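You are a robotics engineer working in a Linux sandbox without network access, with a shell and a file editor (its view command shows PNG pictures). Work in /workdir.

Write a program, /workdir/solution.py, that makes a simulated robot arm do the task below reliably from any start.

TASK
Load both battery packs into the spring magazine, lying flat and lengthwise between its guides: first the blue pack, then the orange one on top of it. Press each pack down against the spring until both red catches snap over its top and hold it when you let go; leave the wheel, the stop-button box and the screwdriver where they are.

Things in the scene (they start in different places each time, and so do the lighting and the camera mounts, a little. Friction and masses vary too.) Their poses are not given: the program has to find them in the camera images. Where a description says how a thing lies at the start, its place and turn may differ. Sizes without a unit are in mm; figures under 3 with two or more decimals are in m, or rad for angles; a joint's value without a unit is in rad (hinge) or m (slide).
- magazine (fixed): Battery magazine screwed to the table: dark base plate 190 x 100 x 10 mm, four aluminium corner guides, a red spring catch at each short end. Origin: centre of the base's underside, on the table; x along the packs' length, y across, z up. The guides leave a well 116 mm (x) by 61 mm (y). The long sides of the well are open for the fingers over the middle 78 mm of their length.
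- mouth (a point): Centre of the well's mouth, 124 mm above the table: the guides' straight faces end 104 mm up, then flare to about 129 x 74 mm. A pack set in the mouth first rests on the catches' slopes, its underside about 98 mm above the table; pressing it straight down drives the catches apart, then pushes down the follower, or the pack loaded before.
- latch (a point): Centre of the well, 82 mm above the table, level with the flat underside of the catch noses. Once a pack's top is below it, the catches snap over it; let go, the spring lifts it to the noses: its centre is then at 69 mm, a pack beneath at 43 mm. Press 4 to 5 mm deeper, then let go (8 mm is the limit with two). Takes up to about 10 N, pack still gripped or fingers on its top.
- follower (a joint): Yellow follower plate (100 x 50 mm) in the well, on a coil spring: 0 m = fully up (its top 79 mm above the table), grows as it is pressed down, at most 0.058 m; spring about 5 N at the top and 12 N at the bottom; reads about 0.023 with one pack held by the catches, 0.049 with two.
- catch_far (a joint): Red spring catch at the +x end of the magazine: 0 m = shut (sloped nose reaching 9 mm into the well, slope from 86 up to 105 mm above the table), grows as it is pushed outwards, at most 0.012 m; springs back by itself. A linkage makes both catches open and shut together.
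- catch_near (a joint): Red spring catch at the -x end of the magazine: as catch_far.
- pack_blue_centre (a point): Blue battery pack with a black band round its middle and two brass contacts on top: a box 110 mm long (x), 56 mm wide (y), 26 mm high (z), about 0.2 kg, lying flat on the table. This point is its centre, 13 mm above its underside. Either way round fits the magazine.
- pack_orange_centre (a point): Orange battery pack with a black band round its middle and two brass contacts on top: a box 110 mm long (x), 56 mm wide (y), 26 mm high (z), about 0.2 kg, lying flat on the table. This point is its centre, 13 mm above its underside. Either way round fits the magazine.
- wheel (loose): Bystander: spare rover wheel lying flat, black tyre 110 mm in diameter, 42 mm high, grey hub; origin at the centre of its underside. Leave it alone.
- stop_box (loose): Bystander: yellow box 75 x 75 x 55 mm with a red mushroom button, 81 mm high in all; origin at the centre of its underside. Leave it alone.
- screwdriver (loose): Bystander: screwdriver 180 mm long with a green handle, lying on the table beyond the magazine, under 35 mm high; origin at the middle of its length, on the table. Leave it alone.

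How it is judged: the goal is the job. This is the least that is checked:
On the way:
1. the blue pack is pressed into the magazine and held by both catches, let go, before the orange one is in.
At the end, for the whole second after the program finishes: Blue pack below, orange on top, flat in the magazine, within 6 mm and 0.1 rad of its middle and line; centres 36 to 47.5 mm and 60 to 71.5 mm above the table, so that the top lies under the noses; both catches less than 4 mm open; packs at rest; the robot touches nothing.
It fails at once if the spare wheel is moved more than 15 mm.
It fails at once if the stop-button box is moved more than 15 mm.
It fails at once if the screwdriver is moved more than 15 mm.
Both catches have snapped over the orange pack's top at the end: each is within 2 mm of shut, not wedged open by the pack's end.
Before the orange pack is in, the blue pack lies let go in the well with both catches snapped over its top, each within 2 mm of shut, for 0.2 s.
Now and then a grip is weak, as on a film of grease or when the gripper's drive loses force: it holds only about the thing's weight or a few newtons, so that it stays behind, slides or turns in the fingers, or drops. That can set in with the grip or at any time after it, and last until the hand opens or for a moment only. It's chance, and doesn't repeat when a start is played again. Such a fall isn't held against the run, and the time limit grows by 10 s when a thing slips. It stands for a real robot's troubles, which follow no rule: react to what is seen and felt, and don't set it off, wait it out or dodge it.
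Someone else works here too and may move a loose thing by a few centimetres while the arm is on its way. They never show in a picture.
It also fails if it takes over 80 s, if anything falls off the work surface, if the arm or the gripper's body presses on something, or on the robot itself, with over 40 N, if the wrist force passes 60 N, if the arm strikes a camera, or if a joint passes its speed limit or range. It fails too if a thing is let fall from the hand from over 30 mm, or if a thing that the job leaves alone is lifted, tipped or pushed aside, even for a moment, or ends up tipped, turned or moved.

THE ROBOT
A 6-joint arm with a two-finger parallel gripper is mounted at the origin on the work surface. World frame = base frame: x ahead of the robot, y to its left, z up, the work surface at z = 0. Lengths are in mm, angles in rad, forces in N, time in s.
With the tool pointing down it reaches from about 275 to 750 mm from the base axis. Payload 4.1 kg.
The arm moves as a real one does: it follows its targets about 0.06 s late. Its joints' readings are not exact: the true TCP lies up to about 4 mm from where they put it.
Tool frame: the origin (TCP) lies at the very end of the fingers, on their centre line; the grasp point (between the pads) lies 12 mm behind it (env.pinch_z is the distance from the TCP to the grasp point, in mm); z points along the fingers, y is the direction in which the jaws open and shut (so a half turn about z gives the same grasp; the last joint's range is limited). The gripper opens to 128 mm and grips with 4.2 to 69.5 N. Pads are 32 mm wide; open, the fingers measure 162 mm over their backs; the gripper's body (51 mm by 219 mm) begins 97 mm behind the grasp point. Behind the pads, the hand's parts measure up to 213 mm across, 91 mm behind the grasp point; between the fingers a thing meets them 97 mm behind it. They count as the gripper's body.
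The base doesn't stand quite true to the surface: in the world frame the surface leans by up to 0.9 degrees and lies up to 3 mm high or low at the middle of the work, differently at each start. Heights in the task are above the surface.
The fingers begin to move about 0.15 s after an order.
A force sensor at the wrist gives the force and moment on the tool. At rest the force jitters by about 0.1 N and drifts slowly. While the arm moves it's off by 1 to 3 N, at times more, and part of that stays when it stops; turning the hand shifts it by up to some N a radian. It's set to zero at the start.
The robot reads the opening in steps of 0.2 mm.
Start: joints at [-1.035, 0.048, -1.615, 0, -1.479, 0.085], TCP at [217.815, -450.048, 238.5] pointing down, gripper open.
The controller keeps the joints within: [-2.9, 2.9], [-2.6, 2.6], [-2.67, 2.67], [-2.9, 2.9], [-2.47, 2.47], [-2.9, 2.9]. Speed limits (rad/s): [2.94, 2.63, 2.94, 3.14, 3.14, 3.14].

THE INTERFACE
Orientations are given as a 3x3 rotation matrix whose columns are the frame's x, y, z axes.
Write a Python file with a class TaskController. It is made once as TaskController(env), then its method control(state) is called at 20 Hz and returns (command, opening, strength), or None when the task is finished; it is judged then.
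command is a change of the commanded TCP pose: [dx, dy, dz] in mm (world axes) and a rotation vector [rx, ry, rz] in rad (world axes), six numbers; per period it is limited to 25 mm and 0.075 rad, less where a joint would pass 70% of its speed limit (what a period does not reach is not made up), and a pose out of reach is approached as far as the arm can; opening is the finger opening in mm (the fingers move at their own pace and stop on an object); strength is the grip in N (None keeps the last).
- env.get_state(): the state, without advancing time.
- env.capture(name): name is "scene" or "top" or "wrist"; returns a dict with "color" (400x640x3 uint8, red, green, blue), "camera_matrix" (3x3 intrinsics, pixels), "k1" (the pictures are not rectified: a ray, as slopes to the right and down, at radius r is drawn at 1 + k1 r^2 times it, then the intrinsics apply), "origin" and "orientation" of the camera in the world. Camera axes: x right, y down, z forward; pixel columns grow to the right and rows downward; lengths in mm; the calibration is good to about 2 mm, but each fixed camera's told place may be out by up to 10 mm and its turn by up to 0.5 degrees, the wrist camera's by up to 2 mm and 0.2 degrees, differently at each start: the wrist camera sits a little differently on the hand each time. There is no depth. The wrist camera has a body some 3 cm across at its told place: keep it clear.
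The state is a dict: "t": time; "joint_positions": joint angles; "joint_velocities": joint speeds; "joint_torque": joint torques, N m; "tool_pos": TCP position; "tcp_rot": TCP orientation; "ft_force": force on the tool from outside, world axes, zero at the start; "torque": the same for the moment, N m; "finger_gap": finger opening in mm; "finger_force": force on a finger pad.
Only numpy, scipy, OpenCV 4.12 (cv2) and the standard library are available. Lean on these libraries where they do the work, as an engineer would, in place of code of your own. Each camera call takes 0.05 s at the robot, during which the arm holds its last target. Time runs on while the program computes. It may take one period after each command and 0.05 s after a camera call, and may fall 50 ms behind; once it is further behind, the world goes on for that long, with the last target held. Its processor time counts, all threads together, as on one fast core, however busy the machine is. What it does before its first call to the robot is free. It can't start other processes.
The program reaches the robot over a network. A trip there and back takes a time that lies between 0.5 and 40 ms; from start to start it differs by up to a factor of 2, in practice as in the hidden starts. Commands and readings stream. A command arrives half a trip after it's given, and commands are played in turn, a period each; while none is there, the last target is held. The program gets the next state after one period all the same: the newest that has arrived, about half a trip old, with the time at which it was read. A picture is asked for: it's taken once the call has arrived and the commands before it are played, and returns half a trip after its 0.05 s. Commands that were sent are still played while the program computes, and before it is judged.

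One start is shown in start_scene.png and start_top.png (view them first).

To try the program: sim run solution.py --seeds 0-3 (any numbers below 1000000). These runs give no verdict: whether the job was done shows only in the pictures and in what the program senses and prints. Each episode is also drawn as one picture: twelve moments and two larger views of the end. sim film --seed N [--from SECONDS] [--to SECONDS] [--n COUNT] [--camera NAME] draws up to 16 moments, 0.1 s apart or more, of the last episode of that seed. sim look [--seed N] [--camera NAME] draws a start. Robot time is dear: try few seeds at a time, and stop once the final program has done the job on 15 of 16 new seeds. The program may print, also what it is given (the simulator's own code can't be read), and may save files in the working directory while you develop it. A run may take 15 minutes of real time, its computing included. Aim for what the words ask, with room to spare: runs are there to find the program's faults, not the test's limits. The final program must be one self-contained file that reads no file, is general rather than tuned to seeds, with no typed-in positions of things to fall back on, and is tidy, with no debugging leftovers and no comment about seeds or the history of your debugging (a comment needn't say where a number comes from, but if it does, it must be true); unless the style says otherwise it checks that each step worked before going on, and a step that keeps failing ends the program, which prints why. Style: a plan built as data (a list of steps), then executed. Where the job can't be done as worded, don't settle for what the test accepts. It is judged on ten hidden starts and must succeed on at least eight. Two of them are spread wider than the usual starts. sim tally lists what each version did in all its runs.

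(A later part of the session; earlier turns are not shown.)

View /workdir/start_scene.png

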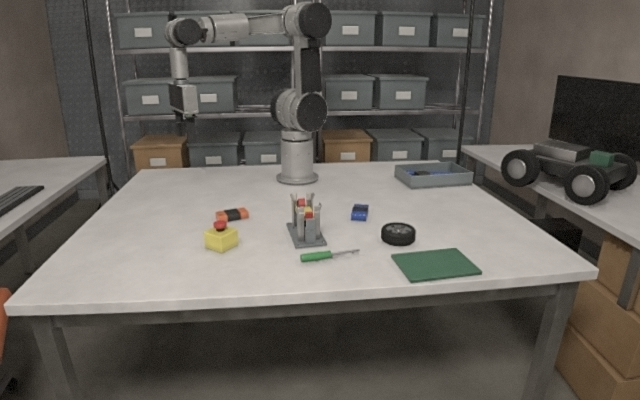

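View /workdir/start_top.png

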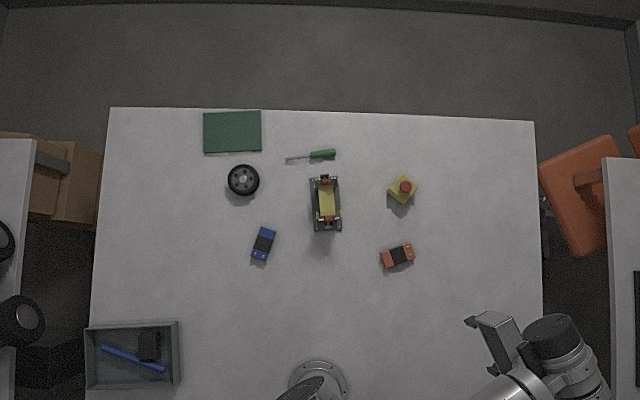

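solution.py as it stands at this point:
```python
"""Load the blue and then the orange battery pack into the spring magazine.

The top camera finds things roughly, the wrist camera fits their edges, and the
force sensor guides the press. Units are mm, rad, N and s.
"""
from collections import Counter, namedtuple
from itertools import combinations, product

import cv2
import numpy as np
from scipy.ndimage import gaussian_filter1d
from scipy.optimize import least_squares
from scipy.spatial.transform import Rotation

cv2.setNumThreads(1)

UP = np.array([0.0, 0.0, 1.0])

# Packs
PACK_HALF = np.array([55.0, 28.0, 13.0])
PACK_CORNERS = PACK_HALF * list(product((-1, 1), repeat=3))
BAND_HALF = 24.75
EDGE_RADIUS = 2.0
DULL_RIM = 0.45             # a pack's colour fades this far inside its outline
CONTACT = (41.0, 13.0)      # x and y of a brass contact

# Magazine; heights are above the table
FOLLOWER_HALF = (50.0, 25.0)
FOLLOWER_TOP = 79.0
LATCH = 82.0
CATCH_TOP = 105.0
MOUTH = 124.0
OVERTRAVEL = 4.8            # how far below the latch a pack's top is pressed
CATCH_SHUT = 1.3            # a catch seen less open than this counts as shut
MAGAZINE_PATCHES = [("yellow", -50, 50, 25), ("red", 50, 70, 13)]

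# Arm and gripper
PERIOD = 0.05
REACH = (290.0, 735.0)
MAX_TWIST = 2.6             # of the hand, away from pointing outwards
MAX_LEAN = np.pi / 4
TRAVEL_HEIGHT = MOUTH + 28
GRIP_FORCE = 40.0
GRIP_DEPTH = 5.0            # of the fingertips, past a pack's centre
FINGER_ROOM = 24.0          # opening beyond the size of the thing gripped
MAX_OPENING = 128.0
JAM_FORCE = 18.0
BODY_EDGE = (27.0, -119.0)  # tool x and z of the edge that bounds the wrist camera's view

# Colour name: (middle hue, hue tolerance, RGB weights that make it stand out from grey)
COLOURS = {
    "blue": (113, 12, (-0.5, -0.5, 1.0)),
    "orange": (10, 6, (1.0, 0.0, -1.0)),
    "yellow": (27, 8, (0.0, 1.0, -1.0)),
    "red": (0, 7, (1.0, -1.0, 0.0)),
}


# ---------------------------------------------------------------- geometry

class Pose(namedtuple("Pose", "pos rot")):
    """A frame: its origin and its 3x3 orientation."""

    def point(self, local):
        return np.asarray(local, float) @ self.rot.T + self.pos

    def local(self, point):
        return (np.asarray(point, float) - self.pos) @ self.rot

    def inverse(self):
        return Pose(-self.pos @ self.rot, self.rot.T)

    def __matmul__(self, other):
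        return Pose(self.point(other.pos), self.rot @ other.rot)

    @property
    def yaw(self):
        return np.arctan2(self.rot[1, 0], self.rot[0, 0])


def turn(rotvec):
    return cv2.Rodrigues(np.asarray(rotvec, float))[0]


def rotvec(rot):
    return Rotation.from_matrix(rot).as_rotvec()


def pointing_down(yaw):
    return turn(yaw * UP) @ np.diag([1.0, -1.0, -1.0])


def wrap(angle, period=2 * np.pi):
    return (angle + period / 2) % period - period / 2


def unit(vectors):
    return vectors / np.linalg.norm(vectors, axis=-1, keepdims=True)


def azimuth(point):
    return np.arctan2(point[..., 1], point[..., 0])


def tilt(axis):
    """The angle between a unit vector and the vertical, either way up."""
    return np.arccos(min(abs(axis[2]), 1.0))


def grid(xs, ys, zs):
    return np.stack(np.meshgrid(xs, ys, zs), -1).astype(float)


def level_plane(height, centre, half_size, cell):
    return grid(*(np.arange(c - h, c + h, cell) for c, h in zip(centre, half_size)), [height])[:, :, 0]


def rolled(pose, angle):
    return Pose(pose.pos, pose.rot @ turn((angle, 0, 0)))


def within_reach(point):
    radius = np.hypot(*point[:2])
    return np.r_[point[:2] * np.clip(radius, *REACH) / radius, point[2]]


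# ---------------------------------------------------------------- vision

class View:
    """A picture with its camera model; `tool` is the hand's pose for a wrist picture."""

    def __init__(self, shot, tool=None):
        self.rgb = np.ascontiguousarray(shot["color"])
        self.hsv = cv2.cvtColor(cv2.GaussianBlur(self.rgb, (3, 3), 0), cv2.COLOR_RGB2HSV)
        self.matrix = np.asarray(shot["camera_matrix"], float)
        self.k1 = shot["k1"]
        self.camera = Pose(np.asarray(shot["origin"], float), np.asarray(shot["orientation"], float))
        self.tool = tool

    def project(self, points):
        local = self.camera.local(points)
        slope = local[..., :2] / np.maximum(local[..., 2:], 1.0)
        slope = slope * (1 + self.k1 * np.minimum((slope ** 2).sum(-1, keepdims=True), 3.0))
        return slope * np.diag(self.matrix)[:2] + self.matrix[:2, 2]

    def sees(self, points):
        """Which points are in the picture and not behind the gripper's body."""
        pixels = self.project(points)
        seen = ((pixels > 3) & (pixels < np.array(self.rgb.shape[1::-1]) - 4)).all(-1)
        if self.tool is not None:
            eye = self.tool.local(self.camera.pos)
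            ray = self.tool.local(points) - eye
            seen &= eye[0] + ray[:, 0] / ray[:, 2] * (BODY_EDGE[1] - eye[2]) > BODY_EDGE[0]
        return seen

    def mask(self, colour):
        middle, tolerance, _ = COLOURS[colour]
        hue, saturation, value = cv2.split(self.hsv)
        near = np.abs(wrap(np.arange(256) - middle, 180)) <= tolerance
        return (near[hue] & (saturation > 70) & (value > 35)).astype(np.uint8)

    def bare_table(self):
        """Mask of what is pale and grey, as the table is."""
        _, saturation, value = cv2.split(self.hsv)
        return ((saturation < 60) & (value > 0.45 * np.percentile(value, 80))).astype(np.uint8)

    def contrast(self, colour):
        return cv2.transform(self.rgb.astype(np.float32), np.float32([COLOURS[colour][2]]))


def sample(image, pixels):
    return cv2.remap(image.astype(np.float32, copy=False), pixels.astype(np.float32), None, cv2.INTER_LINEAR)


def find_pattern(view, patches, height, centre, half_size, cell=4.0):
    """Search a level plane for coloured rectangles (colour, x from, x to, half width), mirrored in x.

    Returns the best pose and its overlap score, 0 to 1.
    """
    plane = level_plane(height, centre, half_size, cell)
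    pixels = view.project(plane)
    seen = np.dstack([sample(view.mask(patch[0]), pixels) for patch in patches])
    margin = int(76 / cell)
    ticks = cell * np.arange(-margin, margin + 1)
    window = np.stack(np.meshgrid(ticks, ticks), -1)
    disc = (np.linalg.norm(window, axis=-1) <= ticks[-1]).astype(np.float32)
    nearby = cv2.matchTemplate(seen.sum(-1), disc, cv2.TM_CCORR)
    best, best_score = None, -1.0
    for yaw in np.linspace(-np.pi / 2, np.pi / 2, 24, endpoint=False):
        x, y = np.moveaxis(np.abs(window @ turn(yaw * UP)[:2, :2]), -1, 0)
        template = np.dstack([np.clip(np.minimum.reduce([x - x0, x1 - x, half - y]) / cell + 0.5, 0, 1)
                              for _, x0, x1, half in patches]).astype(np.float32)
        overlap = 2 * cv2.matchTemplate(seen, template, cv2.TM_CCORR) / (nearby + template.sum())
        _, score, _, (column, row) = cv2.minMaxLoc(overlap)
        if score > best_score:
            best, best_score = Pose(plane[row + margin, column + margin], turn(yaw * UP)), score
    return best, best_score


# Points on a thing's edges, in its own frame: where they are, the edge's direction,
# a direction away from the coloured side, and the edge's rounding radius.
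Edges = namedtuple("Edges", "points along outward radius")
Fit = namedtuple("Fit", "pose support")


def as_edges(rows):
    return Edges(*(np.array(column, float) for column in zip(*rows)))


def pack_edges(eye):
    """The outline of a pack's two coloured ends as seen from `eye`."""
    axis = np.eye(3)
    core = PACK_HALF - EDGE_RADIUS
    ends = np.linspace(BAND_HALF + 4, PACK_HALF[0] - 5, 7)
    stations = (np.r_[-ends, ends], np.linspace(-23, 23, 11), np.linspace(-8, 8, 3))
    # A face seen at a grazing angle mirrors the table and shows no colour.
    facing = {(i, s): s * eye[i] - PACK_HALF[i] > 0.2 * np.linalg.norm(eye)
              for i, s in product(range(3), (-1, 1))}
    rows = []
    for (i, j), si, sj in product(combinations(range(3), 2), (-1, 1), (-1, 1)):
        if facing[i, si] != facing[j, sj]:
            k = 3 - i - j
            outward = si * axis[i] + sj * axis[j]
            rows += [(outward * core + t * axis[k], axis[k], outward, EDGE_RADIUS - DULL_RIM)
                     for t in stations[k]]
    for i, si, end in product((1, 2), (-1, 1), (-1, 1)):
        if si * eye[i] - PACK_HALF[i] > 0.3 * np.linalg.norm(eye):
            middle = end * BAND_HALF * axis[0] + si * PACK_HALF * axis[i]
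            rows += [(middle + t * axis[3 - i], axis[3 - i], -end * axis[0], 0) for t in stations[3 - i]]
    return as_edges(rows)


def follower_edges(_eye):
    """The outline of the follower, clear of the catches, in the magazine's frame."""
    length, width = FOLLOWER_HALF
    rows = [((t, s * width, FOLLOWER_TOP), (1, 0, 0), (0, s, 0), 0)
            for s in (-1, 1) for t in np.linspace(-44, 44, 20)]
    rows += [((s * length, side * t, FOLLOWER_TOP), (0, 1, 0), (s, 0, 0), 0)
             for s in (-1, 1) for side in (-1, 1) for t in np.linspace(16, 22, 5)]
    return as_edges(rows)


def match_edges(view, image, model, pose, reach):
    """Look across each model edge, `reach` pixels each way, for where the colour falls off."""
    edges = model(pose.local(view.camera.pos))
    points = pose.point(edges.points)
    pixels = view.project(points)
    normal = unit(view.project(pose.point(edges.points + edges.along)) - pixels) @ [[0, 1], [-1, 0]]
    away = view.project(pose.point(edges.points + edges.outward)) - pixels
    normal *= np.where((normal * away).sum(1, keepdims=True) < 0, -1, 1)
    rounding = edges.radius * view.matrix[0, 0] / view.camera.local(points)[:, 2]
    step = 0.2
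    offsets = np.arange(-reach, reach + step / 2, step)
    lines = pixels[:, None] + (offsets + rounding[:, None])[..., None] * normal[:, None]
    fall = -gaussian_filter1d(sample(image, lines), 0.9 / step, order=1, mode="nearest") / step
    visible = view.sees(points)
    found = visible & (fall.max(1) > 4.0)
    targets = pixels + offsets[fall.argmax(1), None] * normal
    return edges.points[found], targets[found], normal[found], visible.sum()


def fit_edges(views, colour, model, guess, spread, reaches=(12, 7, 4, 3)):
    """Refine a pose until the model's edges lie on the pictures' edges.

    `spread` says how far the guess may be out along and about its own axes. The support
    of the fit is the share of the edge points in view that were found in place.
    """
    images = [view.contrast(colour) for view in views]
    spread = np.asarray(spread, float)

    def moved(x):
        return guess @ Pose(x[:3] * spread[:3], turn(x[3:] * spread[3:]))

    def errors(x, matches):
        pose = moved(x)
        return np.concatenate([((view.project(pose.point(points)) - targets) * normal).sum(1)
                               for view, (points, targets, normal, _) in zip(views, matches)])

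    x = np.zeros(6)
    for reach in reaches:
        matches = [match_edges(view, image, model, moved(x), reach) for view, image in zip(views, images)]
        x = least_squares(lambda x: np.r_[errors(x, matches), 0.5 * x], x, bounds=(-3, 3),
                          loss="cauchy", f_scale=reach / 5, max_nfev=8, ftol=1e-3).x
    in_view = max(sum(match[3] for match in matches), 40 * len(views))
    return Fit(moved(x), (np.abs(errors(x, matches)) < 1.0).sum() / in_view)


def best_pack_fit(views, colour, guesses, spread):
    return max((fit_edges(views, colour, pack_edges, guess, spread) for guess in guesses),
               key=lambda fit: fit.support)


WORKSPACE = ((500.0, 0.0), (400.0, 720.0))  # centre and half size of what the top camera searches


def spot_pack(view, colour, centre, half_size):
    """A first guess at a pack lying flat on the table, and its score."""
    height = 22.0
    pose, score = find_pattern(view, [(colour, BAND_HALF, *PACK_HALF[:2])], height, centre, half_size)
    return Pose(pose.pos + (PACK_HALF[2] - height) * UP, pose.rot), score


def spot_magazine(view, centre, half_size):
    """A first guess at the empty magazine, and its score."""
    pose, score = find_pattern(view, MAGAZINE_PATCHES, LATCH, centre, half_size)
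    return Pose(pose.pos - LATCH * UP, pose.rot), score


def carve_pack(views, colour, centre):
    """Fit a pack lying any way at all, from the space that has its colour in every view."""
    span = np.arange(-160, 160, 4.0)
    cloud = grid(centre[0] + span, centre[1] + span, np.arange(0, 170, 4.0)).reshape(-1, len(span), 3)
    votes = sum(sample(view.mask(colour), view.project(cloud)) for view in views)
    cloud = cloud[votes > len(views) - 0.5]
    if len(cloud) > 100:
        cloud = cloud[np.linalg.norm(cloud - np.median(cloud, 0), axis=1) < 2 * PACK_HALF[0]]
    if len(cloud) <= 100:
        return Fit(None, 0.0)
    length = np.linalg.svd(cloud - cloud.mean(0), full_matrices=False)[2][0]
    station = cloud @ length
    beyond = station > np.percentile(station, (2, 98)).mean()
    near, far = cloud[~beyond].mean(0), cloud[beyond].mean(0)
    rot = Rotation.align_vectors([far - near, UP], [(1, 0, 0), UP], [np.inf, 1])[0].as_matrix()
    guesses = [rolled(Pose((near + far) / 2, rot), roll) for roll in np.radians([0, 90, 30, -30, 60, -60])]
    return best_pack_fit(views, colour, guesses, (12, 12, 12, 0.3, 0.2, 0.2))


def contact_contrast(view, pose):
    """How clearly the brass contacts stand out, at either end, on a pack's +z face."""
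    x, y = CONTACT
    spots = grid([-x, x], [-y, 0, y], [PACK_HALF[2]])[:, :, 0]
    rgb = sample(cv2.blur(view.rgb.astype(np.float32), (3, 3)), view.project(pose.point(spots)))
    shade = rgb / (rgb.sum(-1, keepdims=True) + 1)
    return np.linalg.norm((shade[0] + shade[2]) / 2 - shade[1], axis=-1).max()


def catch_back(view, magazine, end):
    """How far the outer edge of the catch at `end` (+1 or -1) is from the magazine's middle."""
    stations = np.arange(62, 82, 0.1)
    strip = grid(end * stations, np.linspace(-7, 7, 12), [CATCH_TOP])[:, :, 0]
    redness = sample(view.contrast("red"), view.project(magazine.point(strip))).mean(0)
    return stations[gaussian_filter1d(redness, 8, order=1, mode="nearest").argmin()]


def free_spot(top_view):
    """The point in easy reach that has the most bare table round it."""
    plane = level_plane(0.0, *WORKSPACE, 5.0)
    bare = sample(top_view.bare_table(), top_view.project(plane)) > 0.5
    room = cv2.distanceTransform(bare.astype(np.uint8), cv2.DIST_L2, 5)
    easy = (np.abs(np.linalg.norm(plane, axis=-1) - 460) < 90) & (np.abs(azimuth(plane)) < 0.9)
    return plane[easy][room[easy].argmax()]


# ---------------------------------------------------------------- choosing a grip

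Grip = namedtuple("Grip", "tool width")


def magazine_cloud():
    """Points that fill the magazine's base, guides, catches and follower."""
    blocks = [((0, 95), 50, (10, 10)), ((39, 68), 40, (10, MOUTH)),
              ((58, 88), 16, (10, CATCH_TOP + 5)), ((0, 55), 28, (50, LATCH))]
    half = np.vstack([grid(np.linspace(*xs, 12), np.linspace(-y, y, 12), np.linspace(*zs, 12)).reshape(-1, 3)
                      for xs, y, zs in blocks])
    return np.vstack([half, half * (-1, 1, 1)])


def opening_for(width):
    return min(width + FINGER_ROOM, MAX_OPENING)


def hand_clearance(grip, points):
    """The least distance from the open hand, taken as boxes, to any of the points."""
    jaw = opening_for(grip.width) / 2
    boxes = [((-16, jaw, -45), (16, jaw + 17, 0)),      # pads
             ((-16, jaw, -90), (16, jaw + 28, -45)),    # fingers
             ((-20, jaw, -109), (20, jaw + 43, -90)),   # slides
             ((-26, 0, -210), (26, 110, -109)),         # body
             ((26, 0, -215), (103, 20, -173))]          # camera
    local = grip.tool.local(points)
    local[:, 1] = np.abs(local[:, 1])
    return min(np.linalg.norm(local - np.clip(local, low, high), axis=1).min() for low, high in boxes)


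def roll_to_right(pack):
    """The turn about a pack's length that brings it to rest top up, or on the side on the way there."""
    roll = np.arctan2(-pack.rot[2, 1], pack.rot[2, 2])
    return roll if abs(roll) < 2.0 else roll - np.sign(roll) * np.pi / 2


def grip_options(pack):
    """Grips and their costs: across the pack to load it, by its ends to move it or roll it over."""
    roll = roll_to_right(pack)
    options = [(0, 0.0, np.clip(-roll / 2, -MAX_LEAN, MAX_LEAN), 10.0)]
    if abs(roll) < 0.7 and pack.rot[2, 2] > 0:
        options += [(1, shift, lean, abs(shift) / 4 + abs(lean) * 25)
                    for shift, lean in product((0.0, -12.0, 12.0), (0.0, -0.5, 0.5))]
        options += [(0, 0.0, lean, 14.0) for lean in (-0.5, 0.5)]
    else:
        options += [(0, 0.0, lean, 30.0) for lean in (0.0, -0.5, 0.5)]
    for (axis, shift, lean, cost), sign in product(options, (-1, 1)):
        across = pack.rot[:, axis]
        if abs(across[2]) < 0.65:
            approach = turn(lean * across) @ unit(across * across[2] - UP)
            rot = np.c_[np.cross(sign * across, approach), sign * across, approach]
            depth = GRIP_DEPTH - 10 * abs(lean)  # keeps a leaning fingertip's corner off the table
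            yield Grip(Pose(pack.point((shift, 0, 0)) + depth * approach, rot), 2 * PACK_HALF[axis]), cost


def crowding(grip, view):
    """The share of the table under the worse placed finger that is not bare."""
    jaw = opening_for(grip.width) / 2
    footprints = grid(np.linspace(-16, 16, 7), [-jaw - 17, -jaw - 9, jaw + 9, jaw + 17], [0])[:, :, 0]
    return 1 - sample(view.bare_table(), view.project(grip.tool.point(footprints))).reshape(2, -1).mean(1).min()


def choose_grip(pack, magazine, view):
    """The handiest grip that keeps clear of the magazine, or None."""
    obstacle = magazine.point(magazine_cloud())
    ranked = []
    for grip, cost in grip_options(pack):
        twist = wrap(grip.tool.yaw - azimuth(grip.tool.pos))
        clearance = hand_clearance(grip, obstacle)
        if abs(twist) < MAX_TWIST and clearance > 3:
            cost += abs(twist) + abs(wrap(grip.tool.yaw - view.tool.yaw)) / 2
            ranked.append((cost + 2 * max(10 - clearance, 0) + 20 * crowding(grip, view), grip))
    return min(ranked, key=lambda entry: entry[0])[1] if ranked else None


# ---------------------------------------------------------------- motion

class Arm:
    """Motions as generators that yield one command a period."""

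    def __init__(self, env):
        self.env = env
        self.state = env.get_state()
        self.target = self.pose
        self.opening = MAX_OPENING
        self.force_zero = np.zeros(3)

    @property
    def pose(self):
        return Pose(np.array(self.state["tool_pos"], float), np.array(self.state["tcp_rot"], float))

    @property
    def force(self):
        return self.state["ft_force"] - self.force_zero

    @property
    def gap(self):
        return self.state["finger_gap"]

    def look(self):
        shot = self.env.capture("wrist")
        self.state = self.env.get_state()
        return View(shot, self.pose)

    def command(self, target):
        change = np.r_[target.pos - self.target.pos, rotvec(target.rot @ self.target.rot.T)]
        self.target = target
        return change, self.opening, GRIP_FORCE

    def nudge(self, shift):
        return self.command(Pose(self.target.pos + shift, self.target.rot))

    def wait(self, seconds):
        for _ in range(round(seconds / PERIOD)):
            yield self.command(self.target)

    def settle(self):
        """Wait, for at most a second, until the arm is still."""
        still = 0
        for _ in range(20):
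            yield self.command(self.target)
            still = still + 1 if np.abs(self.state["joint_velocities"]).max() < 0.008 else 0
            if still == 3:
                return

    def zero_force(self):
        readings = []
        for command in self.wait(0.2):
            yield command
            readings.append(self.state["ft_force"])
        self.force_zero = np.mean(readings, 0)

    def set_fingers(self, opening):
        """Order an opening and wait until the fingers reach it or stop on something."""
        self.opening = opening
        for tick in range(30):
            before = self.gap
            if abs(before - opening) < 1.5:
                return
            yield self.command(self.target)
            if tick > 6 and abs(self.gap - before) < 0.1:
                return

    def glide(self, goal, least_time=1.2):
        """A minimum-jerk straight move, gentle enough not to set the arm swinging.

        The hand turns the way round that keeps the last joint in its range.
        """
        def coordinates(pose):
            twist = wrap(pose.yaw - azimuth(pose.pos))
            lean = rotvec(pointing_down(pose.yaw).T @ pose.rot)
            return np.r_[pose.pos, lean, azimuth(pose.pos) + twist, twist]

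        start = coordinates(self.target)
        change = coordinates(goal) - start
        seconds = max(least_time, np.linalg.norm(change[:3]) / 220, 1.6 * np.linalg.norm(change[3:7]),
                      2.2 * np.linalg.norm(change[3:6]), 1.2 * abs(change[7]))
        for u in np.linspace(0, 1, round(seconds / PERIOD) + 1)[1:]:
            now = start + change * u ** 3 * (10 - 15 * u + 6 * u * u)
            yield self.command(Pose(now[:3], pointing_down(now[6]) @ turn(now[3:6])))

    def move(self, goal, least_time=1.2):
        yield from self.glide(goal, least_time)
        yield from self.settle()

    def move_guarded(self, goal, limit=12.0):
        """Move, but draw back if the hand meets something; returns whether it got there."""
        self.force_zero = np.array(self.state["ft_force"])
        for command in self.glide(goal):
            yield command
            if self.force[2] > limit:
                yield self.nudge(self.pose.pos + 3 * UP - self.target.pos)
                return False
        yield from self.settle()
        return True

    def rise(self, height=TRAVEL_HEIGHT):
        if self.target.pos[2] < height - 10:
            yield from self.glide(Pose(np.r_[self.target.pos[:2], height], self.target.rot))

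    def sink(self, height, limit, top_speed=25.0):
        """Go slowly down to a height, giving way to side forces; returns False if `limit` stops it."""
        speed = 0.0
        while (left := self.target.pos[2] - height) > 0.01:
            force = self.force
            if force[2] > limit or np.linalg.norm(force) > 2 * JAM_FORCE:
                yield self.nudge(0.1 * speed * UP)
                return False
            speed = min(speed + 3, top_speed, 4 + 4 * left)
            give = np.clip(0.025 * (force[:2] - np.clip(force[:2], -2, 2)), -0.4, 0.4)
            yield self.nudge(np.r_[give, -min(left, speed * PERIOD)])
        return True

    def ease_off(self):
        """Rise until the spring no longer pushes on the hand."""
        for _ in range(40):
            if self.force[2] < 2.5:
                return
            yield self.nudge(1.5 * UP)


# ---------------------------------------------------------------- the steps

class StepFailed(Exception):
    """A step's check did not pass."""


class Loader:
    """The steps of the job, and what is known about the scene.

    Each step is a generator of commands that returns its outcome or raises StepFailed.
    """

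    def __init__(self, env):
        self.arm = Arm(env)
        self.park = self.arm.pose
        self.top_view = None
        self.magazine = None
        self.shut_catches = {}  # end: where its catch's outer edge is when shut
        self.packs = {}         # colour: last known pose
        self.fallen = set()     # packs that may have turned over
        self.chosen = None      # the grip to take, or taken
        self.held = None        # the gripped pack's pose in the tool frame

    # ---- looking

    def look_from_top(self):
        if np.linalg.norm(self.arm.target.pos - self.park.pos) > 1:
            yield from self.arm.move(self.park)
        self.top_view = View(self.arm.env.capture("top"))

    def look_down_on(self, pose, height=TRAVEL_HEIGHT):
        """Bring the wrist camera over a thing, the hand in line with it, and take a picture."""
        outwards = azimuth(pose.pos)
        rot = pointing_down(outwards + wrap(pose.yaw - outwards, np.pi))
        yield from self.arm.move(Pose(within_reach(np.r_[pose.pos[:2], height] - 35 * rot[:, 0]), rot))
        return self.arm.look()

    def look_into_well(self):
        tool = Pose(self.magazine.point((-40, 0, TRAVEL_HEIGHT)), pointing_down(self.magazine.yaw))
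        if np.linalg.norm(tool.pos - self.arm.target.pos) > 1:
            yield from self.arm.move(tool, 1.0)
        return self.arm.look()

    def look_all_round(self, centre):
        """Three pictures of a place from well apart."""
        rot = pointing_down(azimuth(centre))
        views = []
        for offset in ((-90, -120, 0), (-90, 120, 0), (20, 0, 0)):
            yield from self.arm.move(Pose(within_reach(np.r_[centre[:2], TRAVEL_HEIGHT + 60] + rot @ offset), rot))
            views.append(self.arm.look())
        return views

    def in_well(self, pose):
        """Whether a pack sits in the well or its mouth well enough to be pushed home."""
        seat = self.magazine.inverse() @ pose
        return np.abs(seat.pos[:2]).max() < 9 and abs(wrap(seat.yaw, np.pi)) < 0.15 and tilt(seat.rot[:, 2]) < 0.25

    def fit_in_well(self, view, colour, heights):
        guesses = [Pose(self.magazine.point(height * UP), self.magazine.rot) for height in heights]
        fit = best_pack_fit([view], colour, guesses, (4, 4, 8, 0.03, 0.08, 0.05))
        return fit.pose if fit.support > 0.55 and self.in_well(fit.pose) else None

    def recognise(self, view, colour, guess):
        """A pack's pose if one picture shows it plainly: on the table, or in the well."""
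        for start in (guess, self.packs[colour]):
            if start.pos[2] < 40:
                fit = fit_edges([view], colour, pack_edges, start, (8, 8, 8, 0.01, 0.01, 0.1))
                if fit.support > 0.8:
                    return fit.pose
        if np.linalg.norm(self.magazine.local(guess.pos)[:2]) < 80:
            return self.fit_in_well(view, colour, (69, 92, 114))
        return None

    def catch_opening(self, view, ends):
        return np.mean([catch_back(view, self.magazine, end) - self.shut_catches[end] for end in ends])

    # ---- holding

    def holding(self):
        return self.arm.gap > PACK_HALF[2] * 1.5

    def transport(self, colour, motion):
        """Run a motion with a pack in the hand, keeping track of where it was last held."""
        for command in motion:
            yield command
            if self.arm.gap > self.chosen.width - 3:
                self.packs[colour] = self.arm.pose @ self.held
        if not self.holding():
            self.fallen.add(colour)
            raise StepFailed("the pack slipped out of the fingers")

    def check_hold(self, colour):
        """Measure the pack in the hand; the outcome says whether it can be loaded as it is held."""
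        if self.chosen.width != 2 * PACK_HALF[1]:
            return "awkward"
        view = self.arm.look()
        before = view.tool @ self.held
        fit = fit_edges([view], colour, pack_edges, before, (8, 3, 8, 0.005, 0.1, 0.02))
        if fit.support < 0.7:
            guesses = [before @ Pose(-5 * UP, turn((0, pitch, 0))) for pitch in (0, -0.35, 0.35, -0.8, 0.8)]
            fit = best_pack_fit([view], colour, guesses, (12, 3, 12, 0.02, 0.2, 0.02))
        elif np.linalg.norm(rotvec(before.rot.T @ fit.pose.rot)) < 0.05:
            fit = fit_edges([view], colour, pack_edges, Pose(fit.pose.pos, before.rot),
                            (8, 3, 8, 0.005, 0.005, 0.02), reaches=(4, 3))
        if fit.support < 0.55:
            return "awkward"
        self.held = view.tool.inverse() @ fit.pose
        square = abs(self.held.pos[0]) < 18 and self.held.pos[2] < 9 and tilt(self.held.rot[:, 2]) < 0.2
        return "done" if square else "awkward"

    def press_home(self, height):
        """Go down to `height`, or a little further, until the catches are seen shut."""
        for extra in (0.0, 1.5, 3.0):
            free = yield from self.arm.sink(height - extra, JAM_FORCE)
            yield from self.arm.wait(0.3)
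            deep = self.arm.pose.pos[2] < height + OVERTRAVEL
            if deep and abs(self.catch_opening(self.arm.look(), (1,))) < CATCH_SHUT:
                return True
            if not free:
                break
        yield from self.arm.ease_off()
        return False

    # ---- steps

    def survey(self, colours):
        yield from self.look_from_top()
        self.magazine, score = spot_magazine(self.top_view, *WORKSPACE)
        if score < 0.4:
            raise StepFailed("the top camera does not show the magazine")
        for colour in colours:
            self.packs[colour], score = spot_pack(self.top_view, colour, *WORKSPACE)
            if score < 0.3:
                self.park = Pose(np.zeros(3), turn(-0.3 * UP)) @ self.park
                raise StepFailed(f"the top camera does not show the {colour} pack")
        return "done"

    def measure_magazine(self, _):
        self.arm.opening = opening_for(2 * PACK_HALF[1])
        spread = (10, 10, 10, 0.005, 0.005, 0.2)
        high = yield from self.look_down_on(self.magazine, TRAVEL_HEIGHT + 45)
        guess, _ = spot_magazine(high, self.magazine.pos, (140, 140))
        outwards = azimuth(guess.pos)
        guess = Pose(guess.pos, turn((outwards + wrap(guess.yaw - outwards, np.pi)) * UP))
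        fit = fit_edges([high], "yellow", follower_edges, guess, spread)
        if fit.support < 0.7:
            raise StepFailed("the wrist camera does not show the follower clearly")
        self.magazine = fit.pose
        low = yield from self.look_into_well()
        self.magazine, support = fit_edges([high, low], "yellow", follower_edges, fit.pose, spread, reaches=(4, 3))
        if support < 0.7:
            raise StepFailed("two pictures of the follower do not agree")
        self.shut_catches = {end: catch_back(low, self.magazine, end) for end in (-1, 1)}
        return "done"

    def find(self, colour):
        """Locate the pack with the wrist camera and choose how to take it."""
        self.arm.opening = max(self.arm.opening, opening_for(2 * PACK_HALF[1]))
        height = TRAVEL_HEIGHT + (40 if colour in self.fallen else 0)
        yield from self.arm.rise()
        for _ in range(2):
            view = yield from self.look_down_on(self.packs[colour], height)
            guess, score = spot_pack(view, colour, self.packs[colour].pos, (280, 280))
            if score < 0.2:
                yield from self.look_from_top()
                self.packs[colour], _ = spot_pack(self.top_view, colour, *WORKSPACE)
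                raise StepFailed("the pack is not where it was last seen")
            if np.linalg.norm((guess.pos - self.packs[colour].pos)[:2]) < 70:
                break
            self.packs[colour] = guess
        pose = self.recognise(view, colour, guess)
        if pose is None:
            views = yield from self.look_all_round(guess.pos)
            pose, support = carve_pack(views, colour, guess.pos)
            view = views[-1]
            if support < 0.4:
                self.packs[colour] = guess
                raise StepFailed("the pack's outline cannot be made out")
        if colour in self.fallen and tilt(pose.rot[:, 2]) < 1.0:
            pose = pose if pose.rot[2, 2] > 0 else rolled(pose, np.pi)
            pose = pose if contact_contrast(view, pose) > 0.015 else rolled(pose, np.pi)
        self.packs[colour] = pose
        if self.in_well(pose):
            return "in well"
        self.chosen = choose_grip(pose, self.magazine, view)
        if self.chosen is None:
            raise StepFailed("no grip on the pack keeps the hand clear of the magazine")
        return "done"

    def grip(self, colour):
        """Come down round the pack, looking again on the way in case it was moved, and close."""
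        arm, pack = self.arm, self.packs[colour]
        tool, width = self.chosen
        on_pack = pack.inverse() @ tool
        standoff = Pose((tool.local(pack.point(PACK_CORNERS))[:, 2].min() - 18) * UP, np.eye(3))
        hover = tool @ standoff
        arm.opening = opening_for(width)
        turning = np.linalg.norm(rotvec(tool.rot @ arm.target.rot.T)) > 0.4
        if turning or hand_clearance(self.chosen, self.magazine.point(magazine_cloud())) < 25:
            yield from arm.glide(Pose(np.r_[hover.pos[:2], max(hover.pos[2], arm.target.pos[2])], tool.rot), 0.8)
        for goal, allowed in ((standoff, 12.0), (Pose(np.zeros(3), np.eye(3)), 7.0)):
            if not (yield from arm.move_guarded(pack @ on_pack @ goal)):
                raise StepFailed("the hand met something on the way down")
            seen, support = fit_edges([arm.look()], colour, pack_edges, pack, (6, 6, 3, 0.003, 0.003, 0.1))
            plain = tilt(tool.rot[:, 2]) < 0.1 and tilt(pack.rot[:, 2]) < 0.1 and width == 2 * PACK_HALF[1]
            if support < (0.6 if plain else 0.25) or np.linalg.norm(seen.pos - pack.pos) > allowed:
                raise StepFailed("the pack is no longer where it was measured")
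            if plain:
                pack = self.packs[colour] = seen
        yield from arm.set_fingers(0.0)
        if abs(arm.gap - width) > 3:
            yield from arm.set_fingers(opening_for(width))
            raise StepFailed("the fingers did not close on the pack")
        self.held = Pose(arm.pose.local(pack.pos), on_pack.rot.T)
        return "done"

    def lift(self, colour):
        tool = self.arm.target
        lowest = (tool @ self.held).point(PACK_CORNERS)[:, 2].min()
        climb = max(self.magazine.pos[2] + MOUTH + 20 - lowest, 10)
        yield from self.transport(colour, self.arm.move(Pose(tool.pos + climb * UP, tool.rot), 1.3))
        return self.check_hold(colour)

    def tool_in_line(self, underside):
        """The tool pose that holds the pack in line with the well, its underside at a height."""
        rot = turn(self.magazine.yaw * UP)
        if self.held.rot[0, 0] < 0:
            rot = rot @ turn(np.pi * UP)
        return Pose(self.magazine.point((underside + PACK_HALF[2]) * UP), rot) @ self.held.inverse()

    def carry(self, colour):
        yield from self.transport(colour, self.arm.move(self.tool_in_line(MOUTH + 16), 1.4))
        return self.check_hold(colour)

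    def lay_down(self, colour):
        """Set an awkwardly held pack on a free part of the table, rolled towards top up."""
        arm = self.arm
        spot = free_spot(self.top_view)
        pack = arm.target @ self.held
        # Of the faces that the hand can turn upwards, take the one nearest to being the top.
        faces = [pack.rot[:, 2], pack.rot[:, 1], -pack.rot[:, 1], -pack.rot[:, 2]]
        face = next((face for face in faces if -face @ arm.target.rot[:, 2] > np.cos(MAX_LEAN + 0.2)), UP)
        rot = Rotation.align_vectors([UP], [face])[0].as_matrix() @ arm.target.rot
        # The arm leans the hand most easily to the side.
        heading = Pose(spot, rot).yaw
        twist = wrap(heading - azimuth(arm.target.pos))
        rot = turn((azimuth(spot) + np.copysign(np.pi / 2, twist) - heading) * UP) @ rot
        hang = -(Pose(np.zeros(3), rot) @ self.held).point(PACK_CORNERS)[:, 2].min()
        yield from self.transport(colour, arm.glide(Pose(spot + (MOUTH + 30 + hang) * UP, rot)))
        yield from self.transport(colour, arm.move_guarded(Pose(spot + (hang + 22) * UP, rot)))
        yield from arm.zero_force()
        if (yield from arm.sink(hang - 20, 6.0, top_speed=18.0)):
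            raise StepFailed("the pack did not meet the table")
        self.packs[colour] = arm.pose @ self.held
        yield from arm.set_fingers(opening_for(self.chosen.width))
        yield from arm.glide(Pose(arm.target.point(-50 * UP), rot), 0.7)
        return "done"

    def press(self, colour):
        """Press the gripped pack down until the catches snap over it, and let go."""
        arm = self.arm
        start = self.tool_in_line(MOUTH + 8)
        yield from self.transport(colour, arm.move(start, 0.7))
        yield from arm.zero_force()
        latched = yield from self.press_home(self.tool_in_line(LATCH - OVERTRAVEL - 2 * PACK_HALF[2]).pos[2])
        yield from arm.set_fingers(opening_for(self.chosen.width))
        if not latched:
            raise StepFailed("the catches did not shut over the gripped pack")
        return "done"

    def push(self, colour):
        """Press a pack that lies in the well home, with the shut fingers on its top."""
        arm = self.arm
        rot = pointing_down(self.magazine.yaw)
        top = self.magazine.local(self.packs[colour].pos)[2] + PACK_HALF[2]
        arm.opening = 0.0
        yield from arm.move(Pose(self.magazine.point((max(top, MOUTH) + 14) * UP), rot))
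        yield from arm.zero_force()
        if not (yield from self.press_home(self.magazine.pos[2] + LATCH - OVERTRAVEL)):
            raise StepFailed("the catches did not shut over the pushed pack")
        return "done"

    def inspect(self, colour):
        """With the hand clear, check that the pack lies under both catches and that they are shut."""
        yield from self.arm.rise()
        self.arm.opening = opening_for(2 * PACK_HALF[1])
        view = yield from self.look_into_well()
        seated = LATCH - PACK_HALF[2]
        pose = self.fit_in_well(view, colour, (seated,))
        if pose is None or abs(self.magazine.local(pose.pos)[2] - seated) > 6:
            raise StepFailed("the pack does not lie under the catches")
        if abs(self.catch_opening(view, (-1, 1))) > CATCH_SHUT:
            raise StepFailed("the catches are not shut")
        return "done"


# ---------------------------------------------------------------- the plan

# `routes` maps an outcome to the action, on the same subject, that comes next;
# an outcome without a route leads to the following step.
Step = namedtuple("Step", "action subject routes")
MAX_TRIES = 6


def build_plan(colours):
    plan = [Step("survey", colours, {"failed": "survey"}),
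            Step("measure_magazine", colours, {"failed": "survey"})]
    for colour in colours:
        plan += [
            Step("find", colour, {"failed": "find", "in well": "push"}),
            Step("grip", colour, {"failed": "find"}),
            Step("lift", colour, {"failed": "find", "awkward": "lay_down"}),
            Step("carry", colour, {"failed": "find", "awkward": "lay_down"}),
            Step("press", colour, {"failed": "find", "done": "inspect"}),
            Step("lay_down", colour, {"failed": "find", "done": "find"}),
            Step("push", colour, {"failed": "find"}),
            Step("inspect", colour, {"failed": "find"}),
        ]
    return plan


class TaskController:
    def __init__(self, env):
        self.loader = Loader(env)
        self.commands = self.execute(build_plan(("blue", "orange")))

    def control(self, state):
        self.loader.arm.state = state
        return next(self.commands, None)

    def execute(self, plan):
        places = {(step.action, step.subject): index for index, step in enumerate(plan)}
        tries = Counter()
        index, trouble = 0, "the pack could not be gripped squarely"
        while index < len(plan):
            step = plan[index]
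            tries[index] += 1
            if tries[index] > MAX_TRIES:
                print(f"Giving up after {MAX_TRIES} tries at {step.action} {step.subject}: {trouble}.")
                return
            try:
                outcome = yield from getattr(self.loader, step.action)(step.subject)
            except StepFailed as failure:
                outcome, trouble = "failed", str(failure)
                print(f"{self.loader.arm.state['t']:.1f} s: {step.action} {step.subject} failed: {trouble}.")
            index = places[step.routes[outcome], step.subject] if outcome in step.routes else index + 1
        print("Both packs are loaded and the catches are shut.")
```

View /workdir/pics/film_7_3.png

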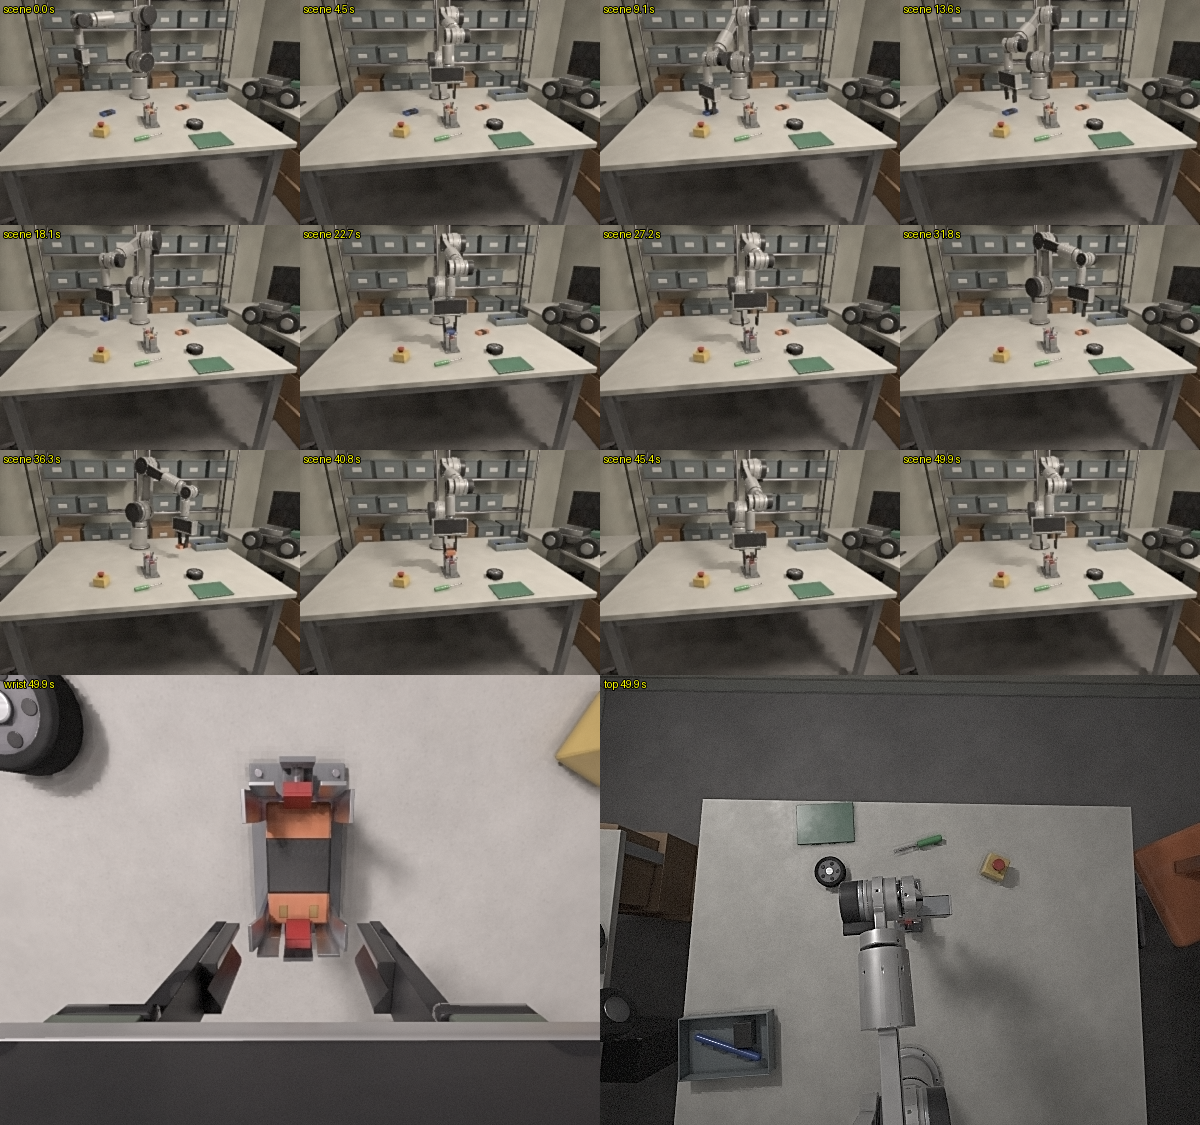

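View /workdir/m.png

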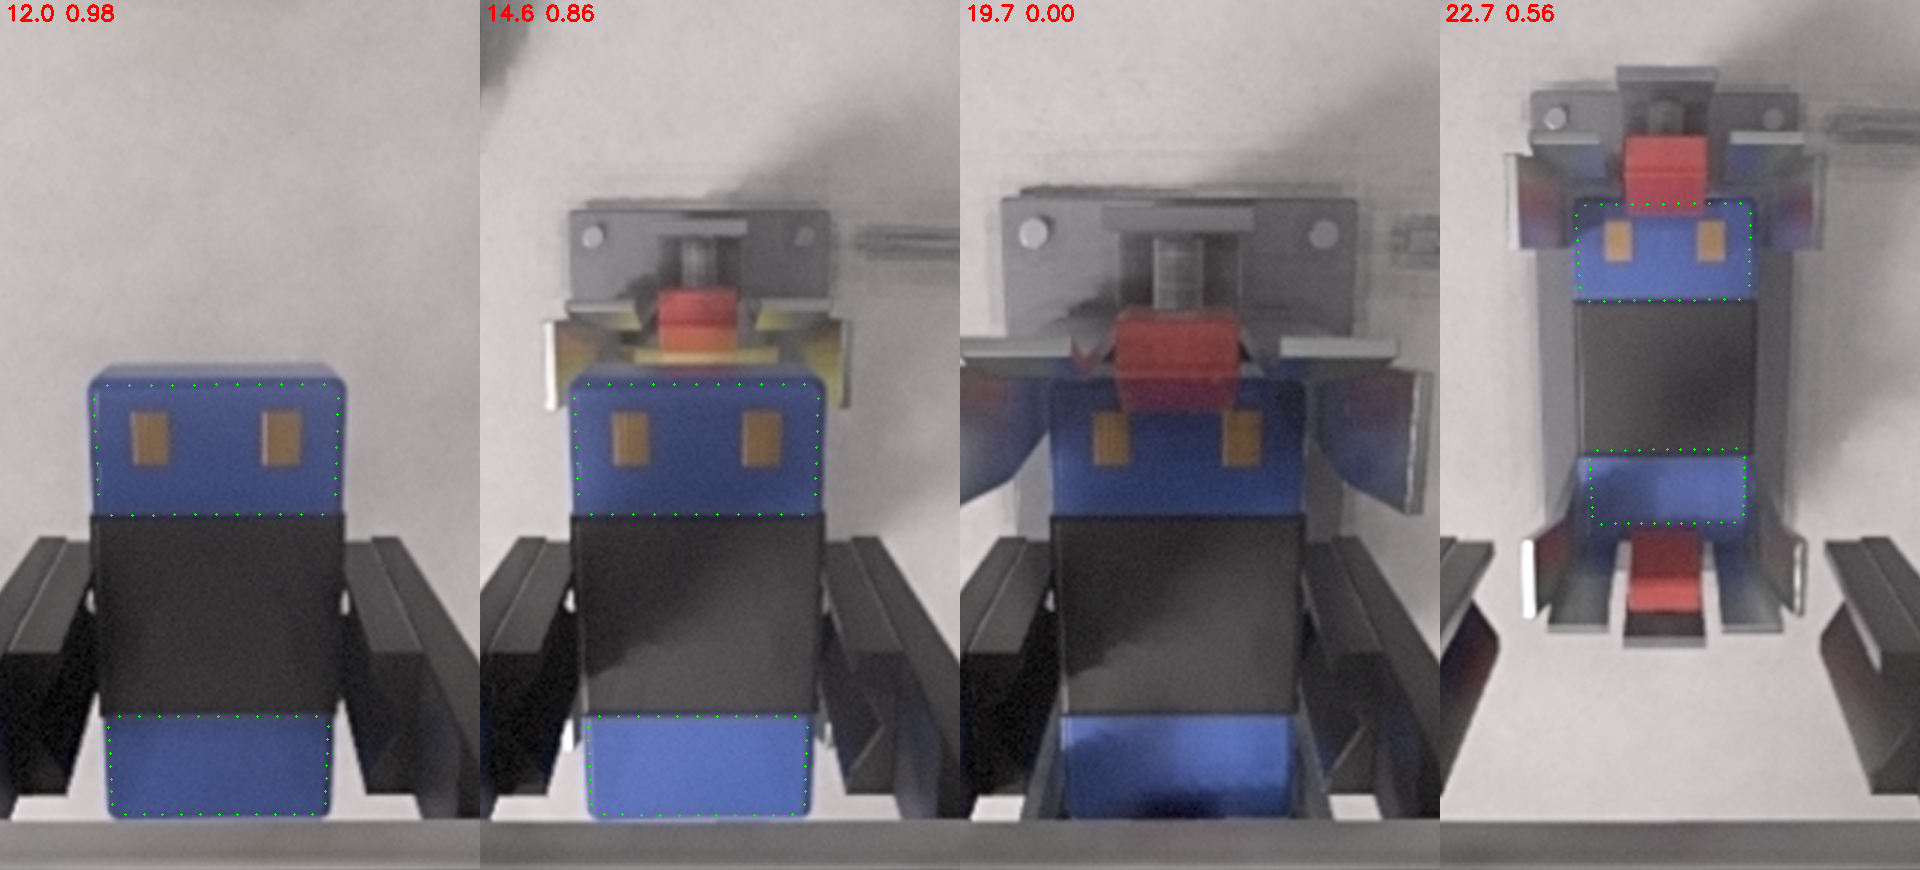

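```bash
cd /workdir; python3 - <<'E'
s=open('solution.py').read()
def rep(a,b):
    global s
    assert a in s,a
    s=s.replace(a,b)
rep('''def follower_edges''','''def seated_pack_edges(eye):
    """A pack's outline without the stretches that the catches hide."""
    edges = pack_edges(eye)
    x, y, _ = np.abs(edges.points.T)
    return Edges(*(column[(x < PACK_HALF[0] - 4) | (y > 16)] for column in edges))


def follower_edges''')
rep('''def best_pack_fit(views, colour, guesses, spread):
    return max((fit_edges(views, colour, pack_edges, guess''','''def best_pack_fit(views, colour, guesses, spread, model=pack_edges):
    return max((fit_edges(views, colour, model, guess''')
rep("def fit_in_well(self, view, colour, heights):","def fit_in_well(self, view, colour, heights, pitch):")
rep("(4, 4, 8, 0.03, 0.08, 0.05))","(4, 4, 8, pitch / 3, pitch, 0.05), seated_pack_edges)")
rep("(69, 92, 114))","(69, 92, 114), 0.08)")
rep("(seated,))","(seated,), 0.003)")
rep("(8, 8, 8, 0.01, 0.01, 0.1)","(8, 8, 8, FIXED, FIXED, 0.1)")
rep("(8, 3, 8, 0.005, 0.1, 0.02)","(8, 3, 8, FIXED, 0.1, 0.02)")
rep("(8, 3, 8, 0.005, 0.005, 0.02)","(8, 3, 8, FIXED, FIXED, 0.02)")
rep("(12, 3, 12, 0.02, 0.2, 0.02)","(12, 3, 12, FIXED, 0.2, 0.02)")
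rep("(10, 10, 10, 0.005, 0.005, 0.2)","(10, 10, 10, FIXED, FIXED, 0.2)")
rep("(6, 6, 3, 0.003, 0.003, 0.1)","(6, 6, 3, FIXED, FIXED, 0.1)")
rep("(seated,), 0.003)","(seated,), FIXED)")
rep('''Fit = namedtuple("Fit", "pose support")
''','''Fit = namedtuple("Fit", "pose support")
FIXED = 1e-4  # the spread of a coordinate that a fit must leave alone
''')
open('solution.py','w').write(s)
E
cat > inj.py <<'E'

_done=set()
def _inject(step,colour,cond):
    f=getattr(Loader,step)
    def g(self,sub):
        it=f(self,sub); n=None
        while True:
            try: c=next(it)
            except StopIteration as e: return e.value
            if sub==colour and (step,colour) not in _done and cond(self.magazine.local(self.arm.pose.pos)):
                _done.add((step,colour)); n=0; print('INJECT',self.arm.state['t'])
            if n is not None and c[1]==0 and (step=='press' or n<6):
                n+=1; c=(c[0],57.0 if step=='press' else 62.0,c[2])
            yield c
    setattr(Loader,step,g)
E
(cat solution.py dbg.py inj.py; echo "_inject('press','blue',lambda p:p[2]<102);_inject('press','orange',lambda p:p[2]<75)")>devA.py
(cat solution.py dbg.py inj.py; echo "_inject('carry','blue',lambda p:np.hypot(*p[:2])<100)")>devB.py
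sim run devA.py --seeds 4; sim run devB.py --seeds 5
```

```text
seed 4: ran (67.76 s, 0.57 s of it while the program computed)
  peaks (forces smoothed over 0.04 s; joint_speed as a share of its limit): {'wrist_N': 8.82, 'joint_speed': 0.49}
  printed:
    id 644_0
    0.0 survey done  sup  pat0.87 pat0.70 pat0.84
    4.3 measure_magazine done [649.   -2.5  -0.8] -0.43 [68.5 68.4] sup 1.00 1.00 pat0.90
    6.0 find done [ 551.6 -176.5   13.2] z[0. 0. 1.] w56.0 appr[ 0. -0. -1.] clr 56 crowd 0.00 contacts 0.225 sup 1.00 pat0.87
    9.6 grip done [ 0.1 -0.4 -5. ] tilt 0.000 sup 1.00 1.00
    11.1 lift done [-0.3  0.  -4.2] tilt 0.000 sup 0.98 1.00
    12.9 carry done [ 0.   0.3 -4.7] tilt 0.000 sup 0.90 0.90
    INJECT 15.8083
    19.8 s: press blue failed: the catches did not shut over the gripped pack.
    22.4 find in well [649.   -2.7 100.2] z[0. 0. 1.] contacts 0.257 sup 0.36 0.81 1.00 1.00 sink True touch 45.7 maxF [2.5 1.1 6. ] end [ 0.3 -0.   2.3] catch 4.9 sink True touch 0.0 maxF [0.2 0.2 2.2] end [-0.1  0.   1.6] catch 4.9 sink True touch 0.0 maxF [0.2 0.1 2.3] end [ 0.2 -0.1  2.3] catch 4.9 pat0.57
    27.2 push done  sup  sink True touch 38.1 maxF [2.7 2.3 9.3] end [-1.7 -2.3  6.2] catch 0.5
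    29.8 inspect done [-0.5 -0.  67.8] sup 0.91 catch -0.1
    32.0 find done [430.7 381.9  12.9] z[-0. -0.  1.] w56.0 appr[-0.  0. -1.] clr 249 crowd 0.00 contacts 0.057 sup 1.00 pat0.90
    35.5 grip done [ 0.2 -0.2 -5. ] tilt 0.000 sup 1.00 1.00
    37.0 lift done [-0.3  0.1 -3.7] tilt 0.000 sup 0.97 1.00
    39.3 carry done [-0.3  0.3 -3.7] tilt 0.000 sup 0.95 0.95
    INJECT 43.3167
    46.1 s: press orange failed: the catches did not shut over the gripped pack.
    58.8 find in well [649.7  -2.4  96.5] z[-0.1 -0.   1. ] contacts 0.065 sup 0.22 0.22 0.48 0.54 0.44 0.69 0.39 0.69 0.68 0.64 0.59 sink True touch 45.7 maxF [3.9 1.7 9.8] end [ 0.4 -0.1  1.9] catch 5.3 sink True touch 0.0 maxF [0.4 0.3 2.2] end [ 0.4 -0.3  2. ] catch 5.4 sink True touch 0.0 maxF [0.3 0.3 2.2] end [ 0.1 -0.1  2.2] catch 5.3 pat0.56 pat0.52
    63.9 push done  sup  sink True touch 36.8 maxF [2.7 1.6 9.9] end [-1.9 -0.4  6.9] catch 0.4
    66.5 inspect done [-0.3 -0.1 67.7] sup 0.91 catch -0.0
    Both packs are loaded and the catches are shut.
seed 4 drawn, picture: /workdir/pics/film_8_4.png
1 run
seed 5: ran (76.79 s, 0.7 s of it while the program computed)
  peaks (forces smoothed over 0.04 s; joint_speed as a share of its limit): {'wrist_N': 23.17, 'joint_speed': 0.63}
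  printed:
    id 664_-12
    0.0 survey done  sup  pat0.85 pat0.77 pat0.87
    4.3 measure_magazine done [668.3  -7.8  -4. ] -0.22 [68.7 68.2] sup 1.00 1.00 pat0.89
    6.1 find done [476.5 159.   11.2] z[-0. -0.  1.] w56.0 appr[ 0.  0. -1.] clr 92 crowd 0.00 contacts 0.273 sup 1.00 pat0.86
    9.6 grip done [ 0.3  0.1 -5.1] tilt 0.000 sup 1.00 0.98
    11.1 lift done [-0.1  0.4 -4.7] tilt 0.000 sup 1.00 0.98
    INJECT 12.0083
    13.1 s: carry blue failed: the pack slipped out of the fingers.
    22.2 find done [652.3   3.7 113.1] z[ 0.2 -0.4  0.9] w56.0 appr[ 0.1  0.3 -0.9] clr 8 crowd 0.00 contacts 0.285 sup 0.31 0.31 0.38 0.38 0.35 0.69 0.34 0.59 0.71 0.59 0.70 pat0.55 pat0.66
    26.6 grip done [-11.3   0.3  -9.3] tilt 0.383 sup 1.00 1.00
    28.1 lift awkward [-10.9   0.6 -10.8] tilt 0.383 sup 0.98 0.98
    35.0 lay_down done  sup  sink False touch 16.0 maxF [ 3.4  7.3 27.7] end [-3.4  7.3 27.7]
    41.5 find done [371.2 -51.6   8.8] z[ 0. -0.  1.] w56.0 appr[-0.  0. -1.] clr 104 crowd 0.00 contacts 0.234 sup 1.00 pat0.87
    45.0 grip done [ 0.1 -0.3 -6. ] tilt 0.000 sup 0.85 0.98
    46.6 lift done [ 0.1  0.5 -5.8] tilt 0.000 sup 0.95 0.95
    49.5 carry done [-0.7  0.4 -4.3] tilt 0.000 sup 0.93 0.92
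    54.9 press done  sup  sink True touch 44.8 maxF [6.3 2.9 9.3] end [-2.5  0.9  7.8] catch 0.3
    57.5 inspect done [-0.4 -0.3 67.5] sup 0.86 catch -0.1
    59.9 find done [ 412.2 -321.2    4.3] z[ 0. -0.  1.] w56.0 appr[-0.  0. -1.] clr 277 crowd 0.00 contacts 0.071 sup 1.00 pat0.88
    63.4 grip done [ 0.   0.3 -5.1] tilt 0.000 sup 1.00 0.98
    65.0 lift done [-0.1  0.7 -4.4] tilt 0.000 sup 0.97 1.00
    67.5 carry done [-0.1  0.4 -4.2] tilt 0.000 sup 0.82 0.80
    72.9 press done  sup  sink True touch 46.1 maxF [ 1.1  2.7 11.5] end [-1.   2.4 10.1] catch -0.2
    75.5 inspect done [-0.3 -0.1 66.3] sup 0.95 catch -0.1
    Both packs are loaded and the catches are shut.
seed 5 drawn, picture: /workdir/pics/film_9_5.png
1 run
```

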